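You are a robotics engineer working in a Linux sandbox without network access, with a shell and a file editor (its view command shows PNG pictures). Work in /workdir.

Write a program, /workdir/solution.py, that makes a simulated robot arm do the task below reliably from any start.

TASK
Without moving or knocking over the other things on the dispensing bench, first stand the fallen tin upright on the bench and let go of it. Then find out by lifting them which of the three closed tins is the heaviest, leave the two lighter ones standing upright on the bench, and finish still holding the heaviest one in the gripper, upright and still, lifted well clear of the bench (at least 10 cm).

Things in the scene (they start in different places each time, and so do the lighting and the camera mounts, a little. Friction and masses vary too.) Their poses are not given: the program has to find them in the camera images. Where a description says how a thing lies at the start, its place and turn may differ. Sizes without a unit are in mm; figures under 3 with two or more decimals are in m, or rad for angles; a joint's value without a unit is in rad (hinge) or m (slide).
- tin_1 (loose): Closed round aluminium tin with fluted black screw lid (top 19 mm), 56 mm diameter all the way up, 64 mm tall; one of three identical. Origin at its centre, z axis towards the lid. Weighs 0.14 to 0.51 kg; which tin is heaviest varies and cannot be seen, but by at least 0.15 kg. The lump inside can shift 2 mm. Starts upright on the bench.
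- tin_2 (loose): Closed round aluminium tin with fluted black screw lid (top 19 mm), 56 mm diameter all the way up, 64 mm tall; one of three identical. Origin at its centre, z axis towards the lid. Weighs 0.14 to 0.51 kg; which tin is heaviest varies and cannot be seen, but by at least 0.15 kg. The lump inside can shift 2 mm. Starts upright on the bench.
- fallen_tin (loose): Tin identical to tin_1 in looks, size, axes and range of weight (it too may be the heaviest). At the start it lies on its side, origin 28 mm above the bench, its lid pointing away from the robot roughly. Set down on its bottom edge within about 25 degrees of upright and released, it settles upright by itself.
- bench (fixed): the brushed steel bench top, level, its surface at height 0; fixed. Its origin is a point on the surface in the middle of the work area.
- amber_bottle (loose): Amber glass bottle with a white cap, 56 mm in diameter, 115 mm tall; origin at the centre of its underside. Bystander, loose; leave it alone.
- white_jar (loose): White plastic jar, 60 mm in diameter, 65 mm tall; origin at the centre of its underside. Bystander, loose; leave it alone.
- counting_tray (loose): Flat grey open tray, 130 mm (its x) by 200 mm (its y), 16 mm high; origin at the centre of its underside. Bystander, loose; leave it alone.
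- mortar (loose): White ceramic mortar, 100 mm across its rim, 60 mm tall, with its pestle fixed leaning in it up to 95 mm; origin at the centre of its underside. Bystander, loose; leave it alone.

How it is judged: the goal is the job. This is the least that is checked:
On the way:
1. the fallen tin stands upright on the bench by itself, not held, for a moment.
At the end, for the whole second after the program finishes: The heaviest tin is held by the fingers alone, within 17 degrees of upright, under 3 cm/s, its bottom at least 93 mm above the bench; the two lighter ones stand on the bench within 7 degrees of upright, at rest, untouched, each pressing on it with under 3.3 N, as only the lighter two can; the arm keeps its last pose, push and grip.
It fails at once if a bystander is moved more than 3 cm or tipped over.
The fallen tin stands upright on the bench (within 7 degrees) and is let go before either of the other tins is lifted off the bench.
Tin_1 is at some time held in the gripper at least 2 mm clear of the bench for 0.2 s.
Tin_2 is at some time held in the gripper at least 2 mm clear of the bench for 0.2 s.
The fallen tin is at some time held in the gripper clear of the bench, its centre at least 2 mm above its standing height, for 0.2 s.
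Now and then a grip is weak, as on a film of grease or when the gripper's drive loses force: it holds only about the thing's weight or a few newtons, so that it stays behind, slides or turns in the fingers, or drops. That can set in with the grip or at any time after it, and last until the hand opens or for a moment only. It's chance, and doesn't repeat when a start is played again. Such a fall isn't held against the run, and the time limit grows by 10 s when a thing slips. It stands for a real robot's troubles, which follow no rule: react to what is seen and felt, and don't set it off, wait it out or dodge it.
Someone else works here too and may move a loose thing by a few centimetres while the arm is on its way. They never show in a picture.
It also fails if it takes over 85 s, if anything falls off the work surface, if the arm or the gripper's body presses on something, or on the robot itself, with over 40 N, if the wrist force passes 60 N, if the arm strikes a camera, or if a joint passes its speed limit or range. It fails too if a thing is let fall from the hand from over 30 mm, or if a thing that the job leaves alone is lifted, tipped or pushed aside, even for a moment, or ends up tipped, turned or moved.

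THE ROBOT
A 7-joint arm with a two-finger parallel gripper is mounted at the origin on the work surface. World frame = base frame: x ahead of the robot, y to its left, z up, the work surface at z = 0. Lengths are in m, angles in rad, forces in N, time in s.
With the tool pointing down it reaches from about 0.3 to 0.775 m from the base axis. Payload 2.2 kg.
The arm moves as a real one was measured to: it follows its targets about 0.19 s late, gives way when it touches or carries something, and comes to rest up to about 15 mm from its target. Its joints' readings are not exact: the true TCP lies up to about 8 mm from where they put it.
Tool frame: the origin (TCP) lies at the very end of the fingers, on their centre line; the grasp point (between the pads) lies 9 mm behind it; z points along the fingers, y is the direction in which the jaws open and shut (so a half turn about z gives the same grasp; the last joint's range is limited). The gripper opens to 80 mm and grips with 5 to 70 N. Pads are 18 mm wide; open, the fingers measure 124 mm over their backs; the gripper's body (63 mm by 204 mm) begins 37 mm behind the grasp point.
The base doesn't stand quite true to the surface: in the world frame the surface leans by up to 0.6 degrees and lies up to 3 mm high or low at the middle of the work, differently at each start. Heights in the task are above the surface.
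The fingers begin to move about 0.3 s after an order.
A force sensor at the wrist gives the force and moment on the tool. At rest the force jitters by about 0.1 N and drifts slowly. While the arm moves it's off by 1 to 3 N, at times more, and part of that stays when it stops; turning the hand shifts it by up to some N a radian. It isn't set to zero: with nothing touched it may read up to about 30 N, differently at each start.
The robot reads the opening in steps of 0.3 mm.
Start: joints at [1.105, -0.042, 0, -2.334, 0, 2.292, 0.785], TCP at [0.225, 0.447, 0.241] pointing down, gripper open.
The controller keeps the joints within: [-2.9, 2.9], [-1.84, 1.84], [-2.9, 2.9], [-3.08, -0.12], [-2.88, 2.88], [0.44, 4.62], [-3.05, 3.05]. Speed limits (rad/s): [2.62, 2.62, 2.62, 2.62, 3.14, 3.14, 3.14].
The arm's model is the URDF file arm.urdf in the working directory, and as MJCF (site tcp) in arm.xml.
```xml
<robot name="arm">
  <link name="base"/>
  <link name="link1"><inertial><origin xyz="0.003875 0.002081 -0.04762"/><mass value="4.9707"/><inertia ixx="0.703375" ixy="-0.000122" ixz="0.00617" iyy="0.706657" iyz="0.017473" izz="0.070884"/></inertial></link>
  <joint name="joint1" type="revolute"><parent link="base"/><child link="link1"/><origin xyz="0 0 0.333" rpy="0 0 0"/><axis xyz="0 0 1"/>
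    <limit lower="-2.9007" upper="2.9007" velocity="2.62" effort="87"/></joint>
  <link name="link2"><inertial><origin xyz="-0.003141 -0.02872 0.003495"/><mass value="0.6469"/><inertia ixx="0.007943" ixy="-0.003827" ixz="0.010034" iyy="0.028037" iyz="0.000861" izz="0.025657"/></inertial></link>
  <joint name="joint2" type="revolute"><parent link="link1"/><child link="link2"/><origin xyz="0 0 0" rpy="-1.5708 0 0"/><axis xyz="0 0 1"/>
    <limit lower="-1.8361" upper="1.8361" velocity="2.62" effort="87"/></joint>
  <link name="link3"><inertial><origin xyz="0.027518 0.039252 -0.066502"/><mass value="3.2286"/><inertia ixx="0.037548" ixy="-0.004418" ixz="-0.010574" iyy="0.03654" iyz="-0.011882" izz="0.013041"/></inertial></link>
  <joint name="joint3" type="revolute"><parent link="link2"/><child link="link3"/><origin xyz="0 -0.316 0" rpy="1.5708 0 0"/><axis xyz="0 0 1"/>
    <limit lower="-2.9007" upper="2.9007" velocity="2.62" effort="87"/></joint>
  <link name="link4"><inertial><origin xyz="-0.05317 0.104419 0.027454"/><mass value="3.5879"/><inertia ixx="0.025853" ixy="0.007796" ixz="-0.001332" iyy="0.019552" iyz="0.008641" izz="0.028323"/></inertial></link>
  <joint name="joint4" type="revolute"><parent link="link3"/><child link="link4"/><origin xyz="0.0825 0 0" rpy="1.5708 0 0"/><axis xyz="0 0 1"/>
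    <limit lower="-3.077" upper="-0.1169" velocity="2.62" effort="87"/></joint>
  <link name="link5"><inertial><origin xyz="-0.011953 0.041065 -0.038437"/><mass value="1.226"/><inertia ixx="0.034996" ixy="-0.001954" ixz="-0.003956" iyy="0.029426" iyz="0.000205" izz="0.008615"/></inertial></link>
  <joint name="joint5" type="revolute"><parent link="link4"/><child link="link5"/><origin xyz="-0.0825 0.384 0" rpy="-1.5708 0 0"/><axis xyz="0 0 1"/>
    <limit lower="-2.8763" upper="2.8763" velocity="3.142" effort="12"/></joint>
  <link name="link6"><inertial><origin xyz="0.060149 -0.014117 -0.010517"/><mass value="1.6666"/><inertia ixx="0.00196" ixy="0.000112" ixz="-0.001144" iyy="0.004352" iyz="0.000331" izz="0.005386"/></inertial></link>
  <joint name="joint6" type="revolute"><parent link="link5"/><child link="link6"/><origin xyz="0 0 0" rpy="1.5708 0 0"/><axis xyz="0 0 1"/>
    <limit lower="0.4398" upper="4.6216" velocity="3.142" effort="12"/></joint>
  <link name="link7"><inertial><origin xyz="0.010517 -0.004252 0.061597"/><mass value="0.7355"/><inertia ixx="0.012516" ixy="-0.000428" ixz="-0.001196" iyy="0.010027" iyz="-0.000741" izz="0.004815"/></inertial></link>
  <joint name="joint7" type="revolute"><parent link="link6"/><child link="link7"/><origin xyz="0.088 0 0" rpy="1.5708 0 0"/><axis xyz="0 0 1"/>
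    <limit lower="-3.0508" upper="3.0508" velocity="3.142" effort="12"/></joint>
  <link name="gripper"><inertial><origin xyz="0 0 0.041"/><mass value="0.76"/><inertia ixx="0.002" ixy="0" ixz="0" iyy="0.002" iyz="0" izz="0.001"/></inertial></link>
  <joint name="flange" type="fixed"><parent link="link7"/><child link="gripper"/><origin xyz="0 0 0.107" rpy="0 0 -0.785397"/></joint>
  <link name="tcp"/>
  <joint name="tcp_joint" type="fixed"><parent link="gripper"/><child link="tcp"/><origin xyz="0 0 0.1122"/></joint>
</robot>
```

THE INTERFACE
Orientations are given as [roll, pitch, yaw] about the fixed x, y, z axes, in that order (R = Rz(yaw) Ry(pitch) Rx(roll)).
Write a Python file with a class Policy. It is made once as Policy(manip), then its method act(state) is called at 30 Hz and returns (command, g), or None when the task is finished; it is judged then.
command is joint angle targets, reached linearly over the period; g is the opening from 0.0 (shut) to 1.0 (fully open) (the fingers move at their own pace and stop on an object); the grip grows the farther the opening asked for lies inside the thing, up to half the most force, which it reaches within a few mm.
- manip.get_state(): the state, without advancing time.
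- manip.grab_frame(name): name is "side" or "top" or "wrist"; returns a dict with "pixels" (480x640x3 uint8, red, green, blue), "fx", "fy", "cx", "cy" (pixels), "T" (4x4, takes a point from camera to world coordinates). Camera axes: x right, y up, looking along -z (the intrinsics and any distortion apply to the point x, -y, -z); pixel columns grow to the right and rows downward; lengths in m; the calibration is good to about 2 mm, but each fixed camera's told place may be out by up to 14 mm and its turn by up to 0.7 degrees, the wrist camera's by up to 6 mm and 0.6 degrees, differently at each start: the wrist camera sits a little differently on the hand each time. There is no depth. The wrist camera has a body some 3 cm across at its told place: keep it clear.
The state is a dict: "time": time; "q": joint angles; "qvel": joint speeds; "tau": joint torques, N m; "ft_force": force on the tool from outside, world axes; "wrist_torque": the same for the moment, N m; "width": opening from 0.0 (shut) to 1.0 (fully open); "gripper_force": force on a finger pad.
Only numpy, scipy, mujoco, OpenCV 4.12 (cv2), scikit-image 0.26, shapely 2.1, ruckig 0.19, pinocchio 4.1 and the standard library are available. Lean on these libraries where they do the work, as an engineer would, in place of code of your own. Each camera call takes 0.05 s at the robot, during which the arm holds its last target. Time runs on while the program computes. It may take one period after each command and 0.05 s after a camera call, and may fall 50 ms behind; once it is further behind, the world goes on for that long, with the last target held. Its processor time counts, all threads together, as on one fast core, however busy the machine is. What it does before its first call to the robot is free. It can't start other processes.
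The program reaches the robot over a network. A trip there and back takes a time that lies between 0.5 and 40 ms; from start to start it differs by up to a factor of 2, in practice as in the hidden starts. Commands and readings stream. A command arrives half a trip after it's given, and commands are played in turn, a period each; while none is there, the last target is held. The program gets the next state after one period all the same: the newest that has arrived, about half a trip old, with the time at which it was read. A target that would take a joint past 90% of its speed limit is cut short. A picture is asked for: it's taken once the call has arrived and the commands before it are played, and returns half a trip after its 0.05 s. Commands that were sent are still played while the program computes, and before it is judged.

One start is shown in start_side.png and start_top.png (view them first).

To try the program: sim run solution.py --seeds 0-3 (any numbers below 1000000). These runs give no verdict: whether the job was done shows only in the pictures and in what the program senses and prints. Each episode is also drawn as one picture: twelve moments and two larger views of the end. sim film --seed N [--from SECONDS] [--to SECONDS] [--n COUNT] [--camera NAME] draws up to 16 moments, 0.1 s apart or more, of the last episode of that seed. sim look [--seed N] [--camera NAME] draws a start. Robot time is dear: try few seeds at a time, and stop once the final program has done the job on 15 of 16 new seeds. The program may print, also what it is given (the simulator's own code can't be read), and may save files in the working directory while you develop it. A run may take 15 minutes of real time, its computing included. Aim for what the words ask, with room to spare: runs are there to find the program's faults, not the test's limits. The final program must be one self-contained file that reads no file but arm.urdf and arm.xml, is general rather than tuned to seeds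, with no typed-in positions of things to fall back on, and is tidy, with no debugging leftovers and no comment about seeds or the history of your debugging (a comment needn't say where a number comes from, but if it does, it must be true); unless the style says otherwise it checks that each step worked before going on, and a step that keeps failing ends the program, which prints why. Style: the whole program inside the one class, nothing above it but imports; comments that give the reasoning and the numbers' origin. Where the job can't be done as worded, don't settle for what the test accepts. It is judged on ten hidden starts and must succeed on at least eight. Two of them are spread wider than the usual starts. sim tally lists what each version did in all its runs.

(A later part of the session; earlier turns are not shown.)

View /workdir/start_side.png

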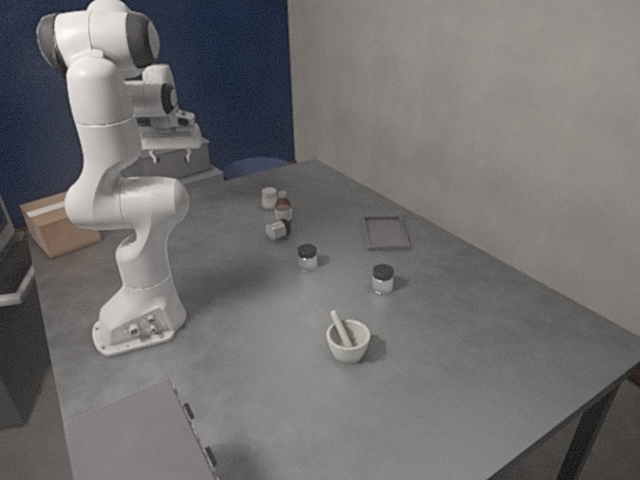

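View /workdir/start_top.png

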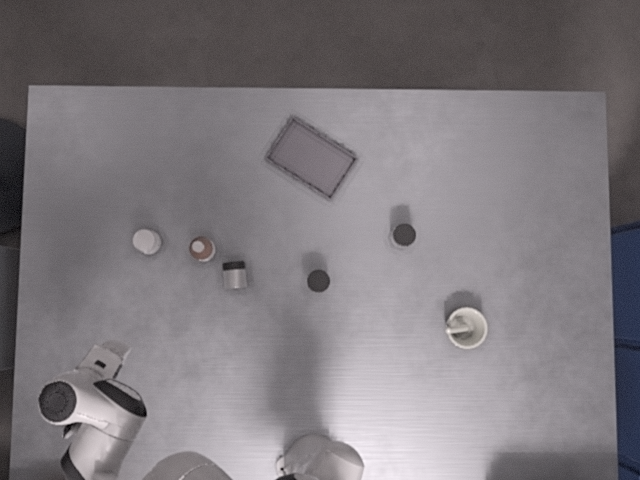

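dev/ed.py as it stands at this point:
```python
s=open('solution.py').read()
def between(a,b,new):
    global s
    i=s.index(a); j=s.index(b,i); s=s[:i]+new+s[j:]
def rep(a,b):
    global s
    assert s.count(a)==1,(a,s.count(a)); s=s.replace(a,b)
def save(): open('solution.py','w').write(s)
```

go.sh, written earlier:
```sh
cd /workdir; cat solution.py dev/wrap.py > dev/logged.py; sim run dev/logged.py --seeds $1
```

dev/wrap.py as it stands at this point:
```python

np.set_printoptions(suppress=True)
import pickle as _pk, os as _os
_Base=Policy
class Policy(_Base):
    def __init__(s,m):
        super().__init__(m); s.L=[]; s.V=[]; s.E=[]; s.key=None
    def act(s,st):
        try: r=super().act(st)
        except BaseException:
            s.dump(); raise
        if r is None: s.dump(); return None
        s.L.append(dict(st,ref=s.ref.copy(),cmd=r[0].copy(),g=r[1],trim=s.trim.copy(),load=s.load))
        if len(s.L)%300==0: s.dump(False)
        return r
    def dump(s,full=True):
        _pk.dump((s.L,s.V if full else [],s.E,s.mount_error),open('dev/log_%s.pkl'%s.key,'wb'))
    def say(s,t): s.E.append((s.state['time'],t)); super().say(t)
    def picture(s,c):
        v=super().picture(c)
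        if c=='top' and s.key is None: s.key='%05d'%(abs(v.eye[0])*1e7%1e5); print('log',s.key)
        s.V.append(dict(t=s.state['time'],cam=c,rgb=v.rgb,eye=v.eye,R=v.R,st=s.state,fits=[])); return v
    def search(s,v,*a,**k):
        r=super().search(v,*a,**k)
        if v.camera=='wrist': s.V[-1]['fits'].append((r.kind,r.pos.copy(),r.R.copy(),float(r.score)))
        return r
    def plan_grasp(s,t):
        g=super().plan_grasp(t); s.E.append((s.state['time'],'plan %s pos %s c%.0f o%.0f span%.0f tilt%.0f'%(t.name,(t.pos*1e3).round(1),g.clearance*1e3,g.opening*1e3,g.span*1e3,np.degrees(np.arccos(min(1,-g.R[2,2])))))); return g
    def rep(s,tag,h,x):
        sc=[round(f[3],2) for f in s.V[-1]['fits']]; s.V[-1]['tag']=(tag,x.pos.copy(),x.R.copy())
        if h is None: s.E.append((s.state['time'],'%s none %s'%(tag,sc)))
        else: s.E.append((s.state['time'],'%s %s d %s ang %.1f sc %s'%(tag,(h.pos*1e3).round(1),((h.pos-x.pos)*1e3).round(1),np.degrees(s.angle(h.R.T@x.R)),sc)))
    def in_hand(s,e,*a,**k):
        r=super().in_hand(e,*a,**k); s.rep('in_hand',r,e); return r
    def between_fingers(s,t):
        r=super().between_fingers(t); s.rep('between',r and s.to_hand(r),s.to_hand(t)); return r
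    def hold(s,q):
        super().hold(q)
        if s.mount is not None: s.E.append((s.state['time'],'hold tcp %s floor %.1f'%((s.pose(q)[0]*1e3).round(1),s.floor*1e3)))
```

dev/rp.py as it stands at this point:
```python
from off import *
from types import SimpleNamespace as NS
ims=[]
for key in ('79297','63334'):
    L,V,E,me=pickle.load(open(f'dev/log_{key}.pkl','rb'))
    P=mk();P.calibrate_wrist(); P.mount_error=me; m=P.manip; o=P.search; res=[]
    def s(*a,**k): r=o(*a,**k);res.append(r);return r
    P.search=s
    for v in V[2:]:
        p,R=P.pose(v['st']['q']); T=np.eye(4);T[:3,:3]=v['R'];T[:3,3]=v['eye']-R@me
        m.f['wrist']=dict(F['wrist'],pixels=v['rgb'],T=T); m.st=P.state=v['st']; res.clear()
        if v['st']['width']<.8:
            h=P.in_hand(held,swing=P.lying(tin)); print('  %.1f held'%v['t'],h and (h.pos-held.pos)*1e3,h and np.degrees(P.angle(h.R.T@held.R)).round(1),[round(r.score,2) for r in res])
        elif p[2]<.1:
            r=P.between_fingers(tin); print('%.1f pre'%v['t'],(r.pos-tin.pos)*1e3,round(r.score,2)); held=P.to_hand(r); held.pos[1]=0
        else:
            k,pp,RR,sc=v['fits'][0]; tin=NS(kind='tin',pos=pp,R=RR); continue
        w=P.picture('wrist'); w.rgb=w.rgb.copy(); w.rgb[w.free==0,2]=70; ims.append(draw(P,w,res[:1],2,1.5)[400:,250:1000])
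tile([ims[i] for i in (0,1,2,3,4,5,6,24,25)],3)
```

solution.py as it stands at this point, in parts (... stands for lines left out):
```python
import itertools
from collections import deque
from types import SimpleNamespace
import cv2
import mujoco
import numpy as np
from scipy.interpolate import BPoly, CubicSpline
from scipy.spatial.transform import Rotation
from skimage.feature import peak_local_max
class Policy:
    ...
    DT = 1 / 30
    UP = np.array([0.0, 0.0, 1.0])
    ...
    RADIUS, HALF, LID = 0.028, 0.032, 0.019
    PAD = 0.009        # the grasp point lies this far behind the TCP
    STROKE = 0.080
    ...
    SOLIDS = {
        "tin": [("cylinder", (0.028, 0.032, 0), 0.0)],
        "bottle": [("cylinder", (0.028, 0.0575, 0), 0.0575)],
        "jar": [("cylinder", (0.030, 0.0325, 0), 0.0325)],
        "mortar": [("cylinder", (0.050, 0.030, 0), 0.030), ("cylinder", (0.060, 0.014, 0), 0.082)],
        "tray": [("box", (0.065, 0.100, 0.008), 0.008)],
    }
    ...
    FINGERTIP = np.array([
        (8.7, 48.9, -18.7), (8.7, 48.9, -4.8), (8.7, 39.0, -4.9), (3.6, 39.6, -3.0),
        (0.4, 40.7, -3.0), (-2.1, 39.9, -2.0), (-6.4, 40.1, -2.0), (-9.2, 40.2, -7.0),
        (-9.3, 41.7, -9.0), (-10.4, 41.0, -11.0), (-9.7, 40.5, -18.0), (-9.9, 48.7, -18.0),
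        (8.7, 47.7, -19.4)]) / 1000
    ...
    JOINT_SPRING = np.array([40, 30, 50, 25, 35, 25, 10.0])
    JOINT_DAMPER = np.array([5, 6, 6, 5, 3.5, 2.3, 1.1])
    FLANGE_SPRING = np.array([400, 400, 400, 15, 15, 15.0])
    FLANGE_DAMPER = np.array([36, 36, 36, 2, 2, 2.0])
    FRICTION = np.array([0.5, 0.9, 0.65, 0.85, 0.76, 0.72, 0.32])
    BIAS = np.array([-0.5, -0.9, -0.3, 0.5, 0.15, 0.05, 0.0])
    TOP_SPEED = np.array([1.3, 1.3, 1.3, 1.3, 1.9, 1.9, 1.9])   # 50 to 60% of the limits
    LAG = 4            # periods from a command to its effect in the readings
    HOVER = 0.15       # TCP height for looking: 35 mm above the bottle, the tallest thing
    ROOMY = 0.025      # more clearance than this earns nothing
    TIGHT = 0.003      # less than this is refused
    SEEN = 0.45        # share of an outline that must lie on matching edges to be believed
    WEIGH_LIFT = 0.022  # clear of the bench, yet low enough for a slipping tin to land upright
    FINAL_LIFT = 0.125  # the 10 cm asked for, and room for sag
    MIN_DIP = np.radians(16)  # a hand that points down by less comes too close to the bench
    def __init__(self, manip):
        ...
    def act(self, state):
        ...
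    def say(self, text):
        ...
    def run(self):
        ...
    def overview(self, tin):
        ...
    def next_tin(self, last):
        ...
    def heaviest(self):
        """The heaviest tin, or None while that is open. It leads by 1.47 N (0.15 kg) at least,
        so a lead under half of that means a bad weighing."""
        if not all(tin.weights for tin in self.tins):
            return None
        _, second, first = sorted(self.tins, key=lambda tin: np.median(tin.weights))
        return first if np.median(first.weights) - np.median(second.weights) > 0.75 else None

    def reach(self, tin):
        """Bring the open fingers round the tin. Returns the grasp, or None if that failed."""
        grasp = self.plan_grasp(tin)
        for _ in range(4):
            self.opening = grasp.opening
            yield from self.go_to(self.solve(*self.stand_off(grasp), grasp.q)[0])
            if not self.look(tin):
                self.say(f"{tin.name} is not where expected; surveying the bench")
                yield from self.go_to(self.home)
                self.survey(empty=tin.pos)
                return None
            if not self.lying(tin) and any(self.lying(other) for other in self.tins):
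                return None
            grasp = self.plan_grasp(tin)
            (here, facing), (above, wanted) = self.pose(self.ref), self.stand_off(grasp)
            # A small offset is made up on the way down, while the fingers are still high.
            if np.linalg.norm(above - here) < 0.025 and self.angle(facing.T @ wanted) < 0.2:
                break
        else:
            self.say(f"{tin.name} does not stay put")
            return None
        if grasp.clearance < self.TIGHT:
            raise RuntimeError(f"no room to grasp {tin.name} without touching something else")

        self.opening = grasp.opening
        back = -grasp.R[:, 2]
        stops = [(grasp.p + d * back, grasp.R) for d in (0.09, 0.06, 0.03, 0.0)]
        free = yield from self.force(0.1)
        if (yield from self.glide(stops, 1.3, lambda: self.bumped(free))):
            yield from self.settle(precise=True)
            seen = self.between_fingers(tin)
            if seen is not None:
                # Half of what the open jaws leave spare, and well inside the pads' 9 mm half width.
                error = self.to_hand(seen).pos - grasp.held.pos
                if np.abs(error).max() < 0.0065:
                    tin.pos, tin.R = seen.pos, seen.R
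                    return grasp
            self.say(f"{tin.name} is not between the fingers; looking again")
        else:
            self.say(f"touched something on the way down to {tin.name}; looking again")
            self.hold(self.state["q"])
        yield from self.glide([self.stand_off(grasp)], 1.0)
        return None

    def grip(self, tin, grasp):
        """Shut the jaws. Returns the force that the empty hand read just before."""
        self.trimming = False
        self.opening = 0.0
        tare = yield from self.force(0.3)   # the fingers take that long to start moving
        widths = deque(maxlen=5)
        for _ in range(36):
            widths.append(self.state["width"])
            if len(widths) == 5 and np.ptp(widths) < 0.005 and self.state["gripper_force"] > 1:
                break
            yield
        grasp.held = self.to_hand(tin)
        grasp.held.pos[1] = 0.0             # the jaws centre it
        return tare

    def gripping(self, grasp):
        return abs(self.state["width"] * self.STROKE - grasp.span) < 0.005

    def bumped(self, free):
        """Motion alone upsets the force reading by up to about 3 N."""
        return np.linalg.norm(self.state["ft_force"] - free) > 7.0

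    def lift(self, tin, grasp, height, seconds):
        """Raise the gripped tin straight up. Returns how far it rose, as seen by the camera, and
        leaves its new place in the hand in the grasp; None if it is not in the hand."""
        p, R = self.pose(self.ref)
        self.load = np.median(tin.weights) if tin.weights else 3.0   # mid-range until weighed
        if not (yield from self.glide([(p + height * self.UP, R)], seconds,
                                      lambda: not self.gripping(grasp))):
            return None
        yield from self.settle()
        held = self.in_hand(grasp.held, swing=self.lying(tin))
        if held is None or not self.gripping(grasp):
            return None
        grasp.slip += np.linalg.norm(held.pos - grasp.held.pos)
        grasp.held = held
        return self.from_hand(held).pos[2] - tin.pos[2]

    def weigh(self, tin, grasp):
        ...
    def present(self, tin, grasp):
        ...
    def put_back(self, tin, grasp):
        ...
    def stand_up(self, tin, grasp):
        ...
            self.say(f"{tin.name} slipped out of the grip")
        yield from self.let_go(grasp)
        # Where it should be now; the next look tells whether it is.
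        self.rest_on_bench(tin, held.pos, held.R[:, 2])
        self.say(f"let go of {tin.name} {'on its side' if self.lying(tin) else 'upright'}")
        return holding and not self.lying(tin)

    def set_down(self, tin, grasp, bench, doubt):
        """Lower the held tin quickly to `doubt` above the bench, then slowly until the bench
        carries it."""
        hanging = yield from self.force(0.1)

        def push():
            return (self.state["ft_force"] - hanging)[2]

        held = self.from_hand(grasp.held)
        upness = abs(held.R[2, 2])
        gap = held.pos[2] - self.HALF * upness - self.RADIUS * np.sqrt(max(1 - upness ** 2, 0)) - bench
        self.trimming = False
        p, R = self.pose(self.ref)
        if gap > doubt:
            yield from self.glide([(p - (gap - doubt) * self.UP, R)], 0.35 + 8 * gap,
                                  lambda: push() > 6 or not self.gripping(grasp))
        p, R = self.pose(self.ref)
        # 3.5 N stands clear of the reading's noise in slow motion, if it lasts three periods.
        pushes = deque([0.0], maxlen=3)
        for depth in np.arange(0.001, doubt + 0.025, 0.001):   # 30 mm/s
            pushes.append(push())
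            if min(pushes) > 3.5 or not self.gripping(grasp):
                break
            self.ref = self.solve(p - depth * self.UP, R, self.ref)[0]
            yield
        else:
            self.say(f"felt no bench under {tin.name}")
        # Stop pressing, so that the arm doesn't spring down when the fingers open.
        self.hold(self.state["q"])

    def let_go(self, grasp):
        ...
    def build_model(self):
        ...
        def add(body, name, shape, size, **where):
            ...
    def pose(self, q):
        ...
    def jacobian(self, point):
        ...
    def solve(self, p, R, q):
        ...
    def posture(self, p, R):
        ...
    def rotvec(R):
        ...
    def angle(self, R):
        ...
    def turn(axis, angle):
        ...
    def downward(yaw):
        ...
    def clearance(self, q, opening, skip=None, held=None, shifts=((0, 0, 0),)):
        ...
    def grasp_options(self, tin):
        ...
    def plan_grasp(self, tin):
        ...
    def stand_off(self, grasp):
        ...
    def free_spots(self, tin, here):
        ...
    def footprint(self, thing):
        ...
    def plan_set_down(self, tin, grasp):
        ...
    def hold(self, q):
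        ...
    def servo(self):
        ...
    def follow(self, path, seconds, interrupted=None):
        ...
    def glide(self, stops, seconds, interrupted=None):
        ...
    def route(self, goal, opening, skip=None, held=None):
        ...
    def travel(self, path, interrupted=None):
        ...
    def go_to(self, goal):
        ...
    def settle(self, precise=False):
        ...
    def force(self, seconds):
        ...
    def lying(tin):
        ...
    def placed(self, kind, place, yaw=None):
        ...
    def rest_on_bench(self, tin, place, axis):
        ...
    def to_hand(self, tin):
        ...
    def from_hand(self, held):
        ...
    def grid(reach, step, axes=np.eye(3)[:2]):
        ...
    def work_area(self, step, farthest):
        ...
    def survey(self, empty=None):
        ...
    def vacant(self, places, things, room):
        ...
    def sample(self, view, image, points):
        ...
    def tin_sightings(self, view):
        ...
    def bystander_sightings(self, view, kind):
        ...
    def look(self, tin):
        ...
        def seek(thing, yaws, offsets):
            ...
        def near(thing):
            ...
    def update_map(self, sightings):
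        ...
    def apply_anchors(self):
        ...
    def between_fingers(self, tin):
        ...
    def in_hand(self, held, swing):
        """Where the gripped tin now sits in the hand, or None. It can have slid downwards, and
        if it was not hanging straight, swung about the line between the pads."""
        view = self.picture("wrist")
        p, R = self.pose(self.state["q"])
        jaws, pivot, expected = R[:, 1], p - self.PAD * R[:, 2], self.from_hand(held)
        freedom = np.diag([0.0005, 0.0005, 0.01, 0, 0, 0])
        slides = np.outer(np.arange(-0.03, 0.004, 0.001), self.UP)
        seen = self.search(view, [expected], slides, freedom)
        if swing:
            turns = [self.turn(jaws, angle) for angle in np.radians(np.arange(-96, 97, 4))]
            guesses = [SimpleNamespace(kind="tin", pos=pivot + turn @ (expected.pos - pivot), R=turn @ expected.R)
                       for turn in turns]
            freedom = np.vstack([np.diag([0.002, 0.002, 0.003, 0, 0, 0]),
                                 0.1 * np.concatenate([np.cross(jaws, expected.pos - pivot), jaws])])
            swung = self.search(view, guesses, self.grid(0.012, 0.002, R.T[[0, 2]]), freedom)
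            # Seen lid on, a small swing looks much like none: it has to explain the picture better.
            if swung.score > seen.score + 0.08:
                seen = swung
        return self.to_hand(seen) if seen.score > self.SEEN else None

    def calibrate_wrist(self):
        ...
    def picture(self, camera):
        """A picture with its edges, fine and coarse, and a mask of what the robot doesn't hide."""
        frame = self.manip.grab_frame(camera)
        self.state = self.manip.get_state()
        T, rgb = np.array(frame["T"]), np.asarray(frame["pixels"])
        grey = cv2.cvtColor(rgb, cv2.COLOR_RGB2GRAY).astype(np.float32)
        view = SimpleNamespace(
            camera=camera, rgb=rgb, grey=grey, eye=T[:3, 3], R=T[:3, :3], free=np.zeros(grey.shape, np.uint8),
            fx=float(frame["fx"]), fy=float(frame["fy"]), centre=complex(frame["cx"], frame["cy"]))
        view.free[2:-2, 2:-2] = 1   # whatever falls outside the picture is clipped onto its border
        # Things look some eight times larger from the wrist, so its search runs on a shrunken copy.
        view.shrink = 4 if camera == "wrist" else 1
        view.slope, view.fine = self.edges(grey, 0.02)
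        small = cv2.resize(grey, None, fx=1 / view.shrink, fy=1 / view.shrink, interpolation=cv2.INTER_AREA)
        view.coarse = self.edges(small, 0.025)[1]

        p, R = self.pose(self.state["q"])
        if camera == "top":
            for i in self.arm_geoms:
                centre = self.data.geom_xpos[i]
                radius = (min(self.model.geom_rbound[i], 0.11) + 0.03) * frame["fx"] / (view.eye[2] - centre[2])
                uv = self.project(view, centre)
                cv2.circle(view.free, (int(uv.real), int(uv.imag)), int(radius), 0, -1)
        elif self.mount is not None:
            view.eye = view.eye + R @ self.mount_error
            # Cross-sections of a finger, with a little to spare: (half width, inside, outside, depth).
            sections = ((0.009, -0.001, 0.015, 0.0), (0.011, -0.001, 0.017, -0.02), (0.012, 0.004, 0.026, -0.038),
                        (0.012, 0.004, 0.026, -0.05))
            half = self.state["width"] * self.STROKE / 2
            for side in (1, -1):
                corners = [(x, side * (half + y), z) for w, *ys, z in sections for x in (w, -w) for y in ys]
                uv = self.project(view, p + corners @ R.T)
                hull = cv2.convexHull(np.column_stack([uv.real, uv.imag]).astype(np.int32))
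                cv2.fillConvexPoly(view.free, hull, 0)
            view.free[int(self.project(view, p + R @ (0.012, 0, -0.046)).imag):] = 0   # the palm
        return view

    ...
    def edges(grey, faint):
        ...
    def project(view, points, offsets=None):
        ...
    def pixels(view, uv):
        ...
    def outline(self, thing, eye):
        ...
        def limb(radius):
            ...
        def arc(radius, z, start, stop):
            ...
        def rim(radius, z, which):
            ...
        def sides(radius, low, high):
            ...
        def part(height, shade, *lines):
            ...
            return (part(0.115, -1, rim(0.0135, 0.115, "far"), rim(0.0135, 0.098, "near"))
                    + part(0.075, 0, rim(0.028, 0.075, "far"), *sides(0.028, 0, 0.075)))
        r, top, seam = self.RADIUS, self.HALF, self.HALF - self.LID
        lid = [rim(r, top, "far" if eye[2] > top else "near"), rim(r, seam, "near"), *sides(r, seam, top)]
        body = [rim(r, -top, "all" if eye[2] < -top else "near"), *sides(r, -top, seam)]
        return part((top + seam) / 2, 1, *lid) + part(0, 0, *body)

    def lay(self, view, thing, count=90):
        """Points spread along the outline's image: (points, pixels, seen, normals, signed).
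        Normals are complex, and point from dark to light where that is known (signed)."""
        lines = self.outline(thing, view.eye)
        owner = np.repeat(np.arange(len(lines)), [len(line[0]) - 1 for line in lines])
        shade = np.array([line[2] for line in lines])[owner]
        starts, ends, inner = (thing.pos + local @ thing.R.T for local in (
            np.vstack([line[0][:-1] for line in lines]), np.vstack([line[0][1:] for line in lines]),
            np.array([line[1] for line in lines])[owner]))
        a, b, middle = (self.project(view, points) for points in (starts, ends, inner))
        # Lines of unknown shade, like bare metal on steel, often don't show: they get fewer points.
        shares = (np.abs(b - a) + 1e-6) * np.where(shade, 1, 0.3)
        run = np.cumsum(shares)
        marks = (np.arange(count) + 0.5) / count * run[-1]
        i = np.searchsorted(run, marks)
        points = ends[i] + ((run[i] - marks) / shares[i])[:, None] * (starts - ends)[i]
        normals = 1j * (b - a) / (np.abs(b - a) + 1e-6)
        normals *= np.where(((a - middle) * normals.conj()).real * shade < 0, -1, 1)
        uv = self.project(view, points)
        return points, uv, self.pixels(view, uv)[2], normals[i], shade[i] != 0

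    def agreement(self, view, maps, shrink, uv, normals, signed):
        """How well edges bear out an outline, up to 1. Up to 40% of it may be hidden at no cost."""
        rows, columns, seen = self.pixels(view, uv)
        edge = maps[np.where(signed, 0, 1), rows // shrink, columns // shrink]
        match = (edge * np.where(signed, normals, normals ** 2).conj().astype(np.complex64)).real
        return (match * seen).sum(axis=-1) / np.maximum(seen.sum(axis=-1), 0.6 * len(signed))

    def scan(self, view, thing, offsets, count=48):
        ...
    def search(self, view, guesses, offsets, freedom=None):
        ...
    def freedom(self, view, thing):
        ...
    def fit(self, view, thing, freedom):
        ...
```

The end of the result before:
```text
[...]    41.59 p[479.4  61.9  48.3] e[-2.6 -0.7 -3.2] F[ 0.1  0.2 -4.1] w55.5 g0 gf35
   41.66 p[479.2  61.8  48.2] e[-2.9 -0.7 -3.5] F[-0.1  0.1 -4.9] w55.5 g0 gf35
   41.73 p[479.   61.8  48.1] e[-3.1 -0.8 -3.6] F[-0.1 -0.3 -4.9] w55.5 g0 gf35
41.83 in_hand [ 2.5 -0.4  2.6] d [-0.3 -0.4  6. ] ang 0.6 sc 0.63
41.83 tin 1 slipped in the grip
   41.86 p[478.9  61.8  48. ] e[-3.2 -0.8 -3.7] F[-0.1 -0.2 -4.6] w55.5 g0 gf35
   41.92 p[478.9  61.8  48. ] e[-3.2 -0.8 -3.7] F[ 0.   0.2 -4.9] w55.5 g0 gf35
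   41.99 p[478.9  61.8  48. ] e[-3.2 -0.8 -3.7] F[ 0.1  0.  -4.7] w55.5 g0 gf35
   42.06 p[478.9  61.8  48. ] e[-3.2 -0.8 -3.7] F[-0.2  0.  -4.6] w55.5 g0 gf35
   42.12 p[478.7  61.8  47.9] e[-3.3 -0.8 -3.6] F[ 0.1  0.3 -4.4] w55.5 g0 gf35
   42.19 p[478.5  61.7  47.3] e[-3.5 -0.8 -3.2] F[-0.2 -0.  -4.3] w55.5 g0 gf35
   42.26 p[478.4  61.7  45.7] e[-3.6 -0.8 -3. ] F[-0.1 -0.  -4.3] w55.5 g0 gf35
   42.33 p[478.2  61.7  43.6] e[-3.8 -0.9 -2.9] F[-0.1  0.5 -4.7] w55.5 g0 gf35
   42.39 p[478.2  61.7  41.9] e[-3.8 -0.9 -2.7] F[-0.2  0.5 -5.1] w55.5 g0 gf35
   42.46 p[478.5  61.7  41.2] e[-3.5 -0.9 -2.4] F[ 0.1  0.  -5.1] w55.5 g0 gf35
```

```bash
cd /workdir; cat > dev/ed6.py <<'E'
from ed import *
between('    def reach(self, tin):','            if not self.lying(tin) and any','''    def locate(self, tin):
        """Look for the tin below the hand. If it isn't there, get out of the top camera's way, map
        the bench again and return False."""
        if self.look(tin):
            return True
        self.say(f"{tin.name} is not where expected; surveying the bench")
        yield from self.go_to(self.home)
        self.survey(empty=tin.pos)
        return False

    def hover(self, tin, grasp):
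        self.opening = grasp.opening
        yield from self.go_to(self.solve(*self.stand_off(grasp), grasp.q)[0])
        return (yield from self.locate(tin))

    def reach(self, tin):
        """Bring the open fingers round the tin. Returns the grasp, or None if that failed."""
        grasp = self.plan_grasp(tin)
        for _ in range(4):
            if not (yield from self.hover(tin, grasp)):
                return None
''')
between('    def grip(self, tin, grasp):','    def bumped','''    def grip(self, tin, grasp):
        """Shut the jaws, noting what the empty hand's force sensor read just before, and where
        the jaws have put the tin."""
        self.trimming = False
        self.opening = 0.0
        grasp.tare = yield from self.force(0.3)   # the fingers take that long to start moving
        widths = deque(maxlen=4)
        for _ in range(36):
            widths.append(self.state["width"])
            if len(widths) == 4 and np.ptp(widths) < 0.005 and self.state["gripper_force"] > 1:
                break
            yield
        grasp.held = self.to_hand(tin)
        grasp.held.pos[1] = 0.0
        grasp.held = self.to_hand(self.between_fingers(self.from_hand(grasp.held), 0.004)
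                                  or self.from_hand(grasp.held))

    def gripping(self, grasp):
        return abs(self.state["width"] * self.STROKE - grasp.span) < 0.005

    def firm(self, grasp):
        """A sound grip presses with 35 N."""
        return self.gripping(grasp) and self.state["gripper_force"] > 20

''')
between('    def lift(self','    def set_down(self','''    def lift(self, tin, grasp, height, seconds, dwell):
        """Raise the gripped tin straight up and let it hang for `dwell`. Returns its weight and how
        far it has risen, or None if the grip is lost or weak. The empty and the loaded reading are
        both taken at rest with the hand turned the same way, so the sensor's offset cancels."""
        p, R = self.pose(self.ref)
        self.load = np.median(tin.weights) if tin.weights else 3.0   # mid-range until weighed
        if not (yield from self.glide([(p + height * self.UP, R)], seconds, lambda: not self.gripping(grasp))):
            return None
        yield from self.settle()
        weight = (grasp.tare - (yield from self.force(dwell)))[2]
        # The picture comes last, to show that the tin hung free all through the reading.
        held = self.in_hand(grasp.held, swing=self.lying(tin))
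        if held is None:
            return None
        grasp.slip += np.linalg.norm(held.pos - grasp.held.pos)
        grasp.held = held
        return (weight, self.from_hand(held).pos[2] - tin.pos[2]) if self.firm(grasp) else None

    def weigh(self, tin, grasp):
        """Lift the tin a little and record its weight."""
        yield from self.grip(tin, grasp)
        weight, rise = (yield from self.lift(tin, grasp, self.WEIGH_LIFT, 0.6, 0.4)) or (0.0, 0.0)
        # The tins weigh 1.4 to 5 N; a reading may be some 0.5 N out.
        if rise < 0.008 or not 0.7 < weight < 6.0:
            self.say(f"{tin.name} did not hang firmly in the grip")
            return False
        tin.weights.append(weight)
        self.say(f"{tin.name} weighs {weight:.2f} N")
        return True

    def present(self, tin, grasp):
        """Lift the weighed tin to its final height, and check that it hangs there upright. A grip
        in which it has slid is not trusted with that."""
        if grasp.slip < 0.004:
            height = self.FINAL_LIFT - self.WEIGH_LIFT
            weight, rise = (yield from self.lift(tin, grasp, height, 1.2, 0.2)) or (0.0, 0.0)
            upright = self.from_hand(grasp.held).R[2, 2] > np.cos(np.radians(10))
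            if rise > 0.11 and upright and grasp.slip < 0.005 and abs(weight - tin.weights[-1]) < 1.5:
                return True
        self.say(f"{tin.name} slipped in the grip")
        return False

    def put_back(self, tin, grasp):
        yield from self.set_down(tin, grasp, tin.pos[2] - self.HALF, 0.004)
        yield from self.let_go(grasp)
        yield from self.settle()
        yield from self.locate(tin)

    def stand_up(self, tin, grasp):
        """Pick the lying tin up, turn it lid up over a clear spot, and set it down. After a grasp
        that allows no such turn, it is laid down in the clear instead, to be grasped afresh."""
        yield from self.grip(tin, grasp)
        _, rise = (yield from self.lift(tin, grasp, 0.05, 0.8, 0.1)) or (0.0, 0.0)
        self.trimming = True
        holding = rise > 0.025
        for _ in range(3 if holding else 0):
            holding = yield from self.travel(self.plan_set_down(tin, grasp), lambda: not self.gripping(grasp))
            if not holding:
                break
            yield from self.settle()
            # A weak grip lets the tin swing on the way; the plan then has to be made again.
            planned = grasp.held
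            grasp.held = self.in_hand(planned, swing=True) or planned
            if self.angle(planned.R.T @ grasp.held.R) < np.radians(6):
                break
            self.say(f"{tin.name} turned in the grip")
        if not holding:
            self.say(f"{tin.name} slipped in the grip")

        carried = self.from_hand(grasp.held)
        yield from self.set_down(tin, grasp, self.floor, 0.012)
        yield from self.let_go(grasp)
        self.rest_on_bench(tin, carried.pos, carried.R[:, 2])
        yield from self.hover(tin, self.plan_grasp(tin))
        self.say(f"{tin.name} {'lies on its side' if self.lying(tin) else 'stands upright'}")
        return not self.lying(tin)

''')
rep('''        carries it."""
        hanging = yield from self.force(0.1)

        def push():
            return (self.state["ft_force"] - hanging)[2]
''','''        carries it. Even a tin caught only by its edge is lowered like this, never dropped."""
        # Fingers that have lost the tin take half a second to meet.
        hanging = yield from self.force(0.1 if self.gripping(grasp) else 0.6)
        width = self.state["width"] * self.STROKE

        def push():
            return (self.state["ft_force"] - hanging)[2]

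        def empty():
            return self.state["width"] * self.STROKE < max(width - 0.008, 0.005)

        if empty():
            return
''')
rep('lambda: push() > 6 or not self.gripping(grasp))','lambda: push() > 6 or empty())')
rep('if min(pushes) > 3.5 or not self.gripping(grasp):','if min(pushes) > 3.5 or empty():')
rep('np.arange(0.001, doubt + 0.025, 0.001)','np.arange(0.001, doubt + 0.04, 0.001)')
between('    def between_fingers','    def in_hand','''    def between_fingers(self, tin, spread):
        """The tin, still on the bench, as seen from the grasp pose, or None."""
        # From this close a shift towards the camera hardly shows, so the height is taken as known.
        freedom = np.diag([spread, spread, 0.0005, 0, 0, 0.02 * self.lying(tin)])
        seen = self.search(self.picture("wrist"), [tin], self.grid(spread, 0.0015), freedom)
        return seen if seen.score > self.SEEN else None

''')
rep('self.between_fingers(tin)','self.between_fingers(tin, 0.012)')
rep('''            # Seen lid on, a small swing looks much like none: it has to explain the picture better.
            if swung.score > seen.score + 0.08:
''','''            # Seen lid on, a swing of under 10 degrees can't be told from none.
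            clearly = swung.score > seen.score + 0.08 and self.angle(swung.R.T @ seen.R) > np.radians(10)
            if clearly or seen.score < self.SEEN:
''')
rep('''        """How well edges bear out an outline, up to 1. Up to 40% of it may be hidden at no cost."""''',
    '''        """How well edges bear out the part of an outline that can be seen, up to 1."""''')
rep('0.6 * len(signed))','view.least_seen * len(signed))')
rep('''        # Things look some eight''','''        # How much of an outline must show for a full score; shut fingers hide most of a tin.
        view.least_seen = 0.3 if self.opening == 0 else 0.6
        # Things look some eight''')
rep('def lay(self, view, thing, count=90):','def lay(self, view, thing, count=150):')
save()
E
PYTHONPATH=dev python dev/ed6.py; sed -i 's/def between_fingers(s,t):/def between_fingers(s,t,sp):/; s/super().between_fingers(t)/super().between_fingers(t,sp)/' dev/wrap.py; sed -i 's/P.between_fingers(tin)/P.between_fingers(tin,.012)/; s/res.clear()/res.clear(); P.opening=0 if v["st"]["width"]<.8 else .08/' dev/rp.py; python dev/rp.py | grep held; bash dev/go.sh 0-3
```

```text
  9.0 held [-0.6 -0.1  0.7] 0.0 [np.float64(0.92), np.float64(0.97)]
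  12.7 held [-0.2  0.   0.3] 0.0 [np.float64(0.84), np.float64(0.91)]
  21.7 held [ 0.   0.1 -0.7] 0.0 [np.float64(0.87)]
  30.5 held [ 0.  -0.1 -0.2] 0.0 [np.float64(0.84)]
  38.2 held [ 0.5  0.2 -1.6] 0.0 [np.float64(0.87)]
  45.2 held [ 0.5  0.2 -1.7] 0.0 [np.float64(0.87)]
  52.2 held [ 0.6  0.2 -1.8] 0.0 [np.float64(0.87)]
  59.3 held [ 0.5  0.2 -1.7] 0.0 [np.float64(0.85)]
  66.0 held [ 0.5  0.2 -1.9] 0.0 [np.float64(0.87)]
  73.8 held [ 0.5  0.2 -1.8] 0.0 [np.float64(0.87)]
  80.9 held [ 0.5  0.1 -1.7] 0.0 [np.float64(0.88)]
  8.2 held [-0.2  0.6 -0.3] 0.0 [np.float64(0.82), np.float64(0.88)]
  11.9 held [-0.1  0.5 -0.5] 0.0 [np.float64(0.83), np.float64(0.84)]
  19.5 held [-0.4 -0.   0.4] 0.0 [np.float64(0.83)]
  26.3 held [-0.2 -0.1  0.1] 0.0 [np.float64(0.81)]
  34.9 held [-0.1 -0.2 -0.9] 0.0 [np.float64(0.88)]
  41.8 held [-0.3 -0.2  4.2] 0.0 [np.float64(0.92)]
  48.9 held [-0.1 -0.1 -0.1] 0.0 [np.float64(0.92)]
  57.9 held [-0.3 -0.2 -0.9] 0.0 [np.float64(0.87)]
  67.0 held [-0.7  0.1  0.4] 0.0 [np.float64(0.77)]
  73.8 held [-0.8  0.1  1.4] 0.0 [np.float64(0.76)]
  80.6 held [-0.4  0.1  1. ] 0.0 [np.float64(0.75)]
  87.4 held [-0.9  0.1  1.8] 0.0 [np.float64(0.8)]
  94.1 held [-0.4  0.1  1. ] 0.0 [np.float64(0.76)]
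seed 0: ran (79.91 s, 1.72 s of it while the program computed)
  peaks (forces smoothed over 0.04 s; joint_speed as a share of its limit): {'wrist_N': 9.41, 'joint_speed': 0.61}
  printed:
    log 01285
      7.5 s  tin 3 slipped in the grip
     11.1 s  tin 3 lies on its side
     13.7 s  tin 3 is not between the fingers; looking again
     16.5 s  tin 3 is not between the fingers; looking again
     19.4 s  tin 3 is not between the fingers; looking again
     30.0 s  tin 3 lies on its side
     47.8 s  tin 3 stands upright
     51.6 s  tin 3 weighs 1.92 N
     59.8 s  tin 1 weighs 4.65 N
     68.3 s  tin 2 weighs 2.41 N
     76.8 s  tin 1 weighs 4.50 N
     78.5 s  holding the heaviest, tin 1
seed 1: ran (50.32 s, 1.19 s of it while the program computed)
  peaks (forces smoothed over 0.04 s; joint_speed as a share of its limit): {'wrist_N': 8.77, 'joint_speed': 0.6}
  printed:
    log 62409
     16.4 s  tin 3 stands upright
     21.1 s  tin 3 weighs 4.81 N
     29.6 s  tin 1 weighs 2.68 N
     38.1 s  tin 2 weighs 1.98 N
     47.3 s  tin 3 weighs 4.95 N
     48.9 s  holding the heaviest, tin 3
seed 2: ran (50.46 s, 1.27 s of it while the program computed)
  peaks (forces smoothed over 0.04 s; joint_speed as a share of its limit): {'wrist_N': 8.32, 'joint_speed': 0.6}
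  printed:
    log 79297
     16.7 s  tin 3 stands upright
     21.2 s  tin 3 weighs 2.36 N
     29.5 s  tin 1 weighs 5.04 N
     38.5 s  tin 2 weighs 1.93 N
     47.4 s  tin 1 weighs 4.97 N
     49.1 s  holding the heaviest, tin 1
seed 3: ran (57.1 s, 1.17 s of it while the program computed)
  peaks (forces smoothed over 0.04 s; joint_speed as a share of its limit): {'wrist_N': 7.92, 'joint_speed': 0.6}
  printed:
    log 63334
      7.8 s  tin 3 slipped in the grip
     11.3 s  tin 3 lies on its side
     24.0 s  tin 3 stands upright
     28.5 s  tin 3 weighs 2.67 N
     36.8 s  tin 1 weighs 4.74 N
     45.3 s  tin 2 weighs 1.84 N
     54.1 s  tin 1 weighs 4.84 N
     55.7 s  holding the heaviest, tin 1
seed 0 drawn, picture: /workdir/pics/film_8_0.png
seed 1 drawn, picture: /workdir/pics/film_8_1.png
seed 2 drawn, picture: /workdir/pics/film_8_2.png
seed 3 drawn, picture: /workdir/pics/film_8_3.png
4 run
```

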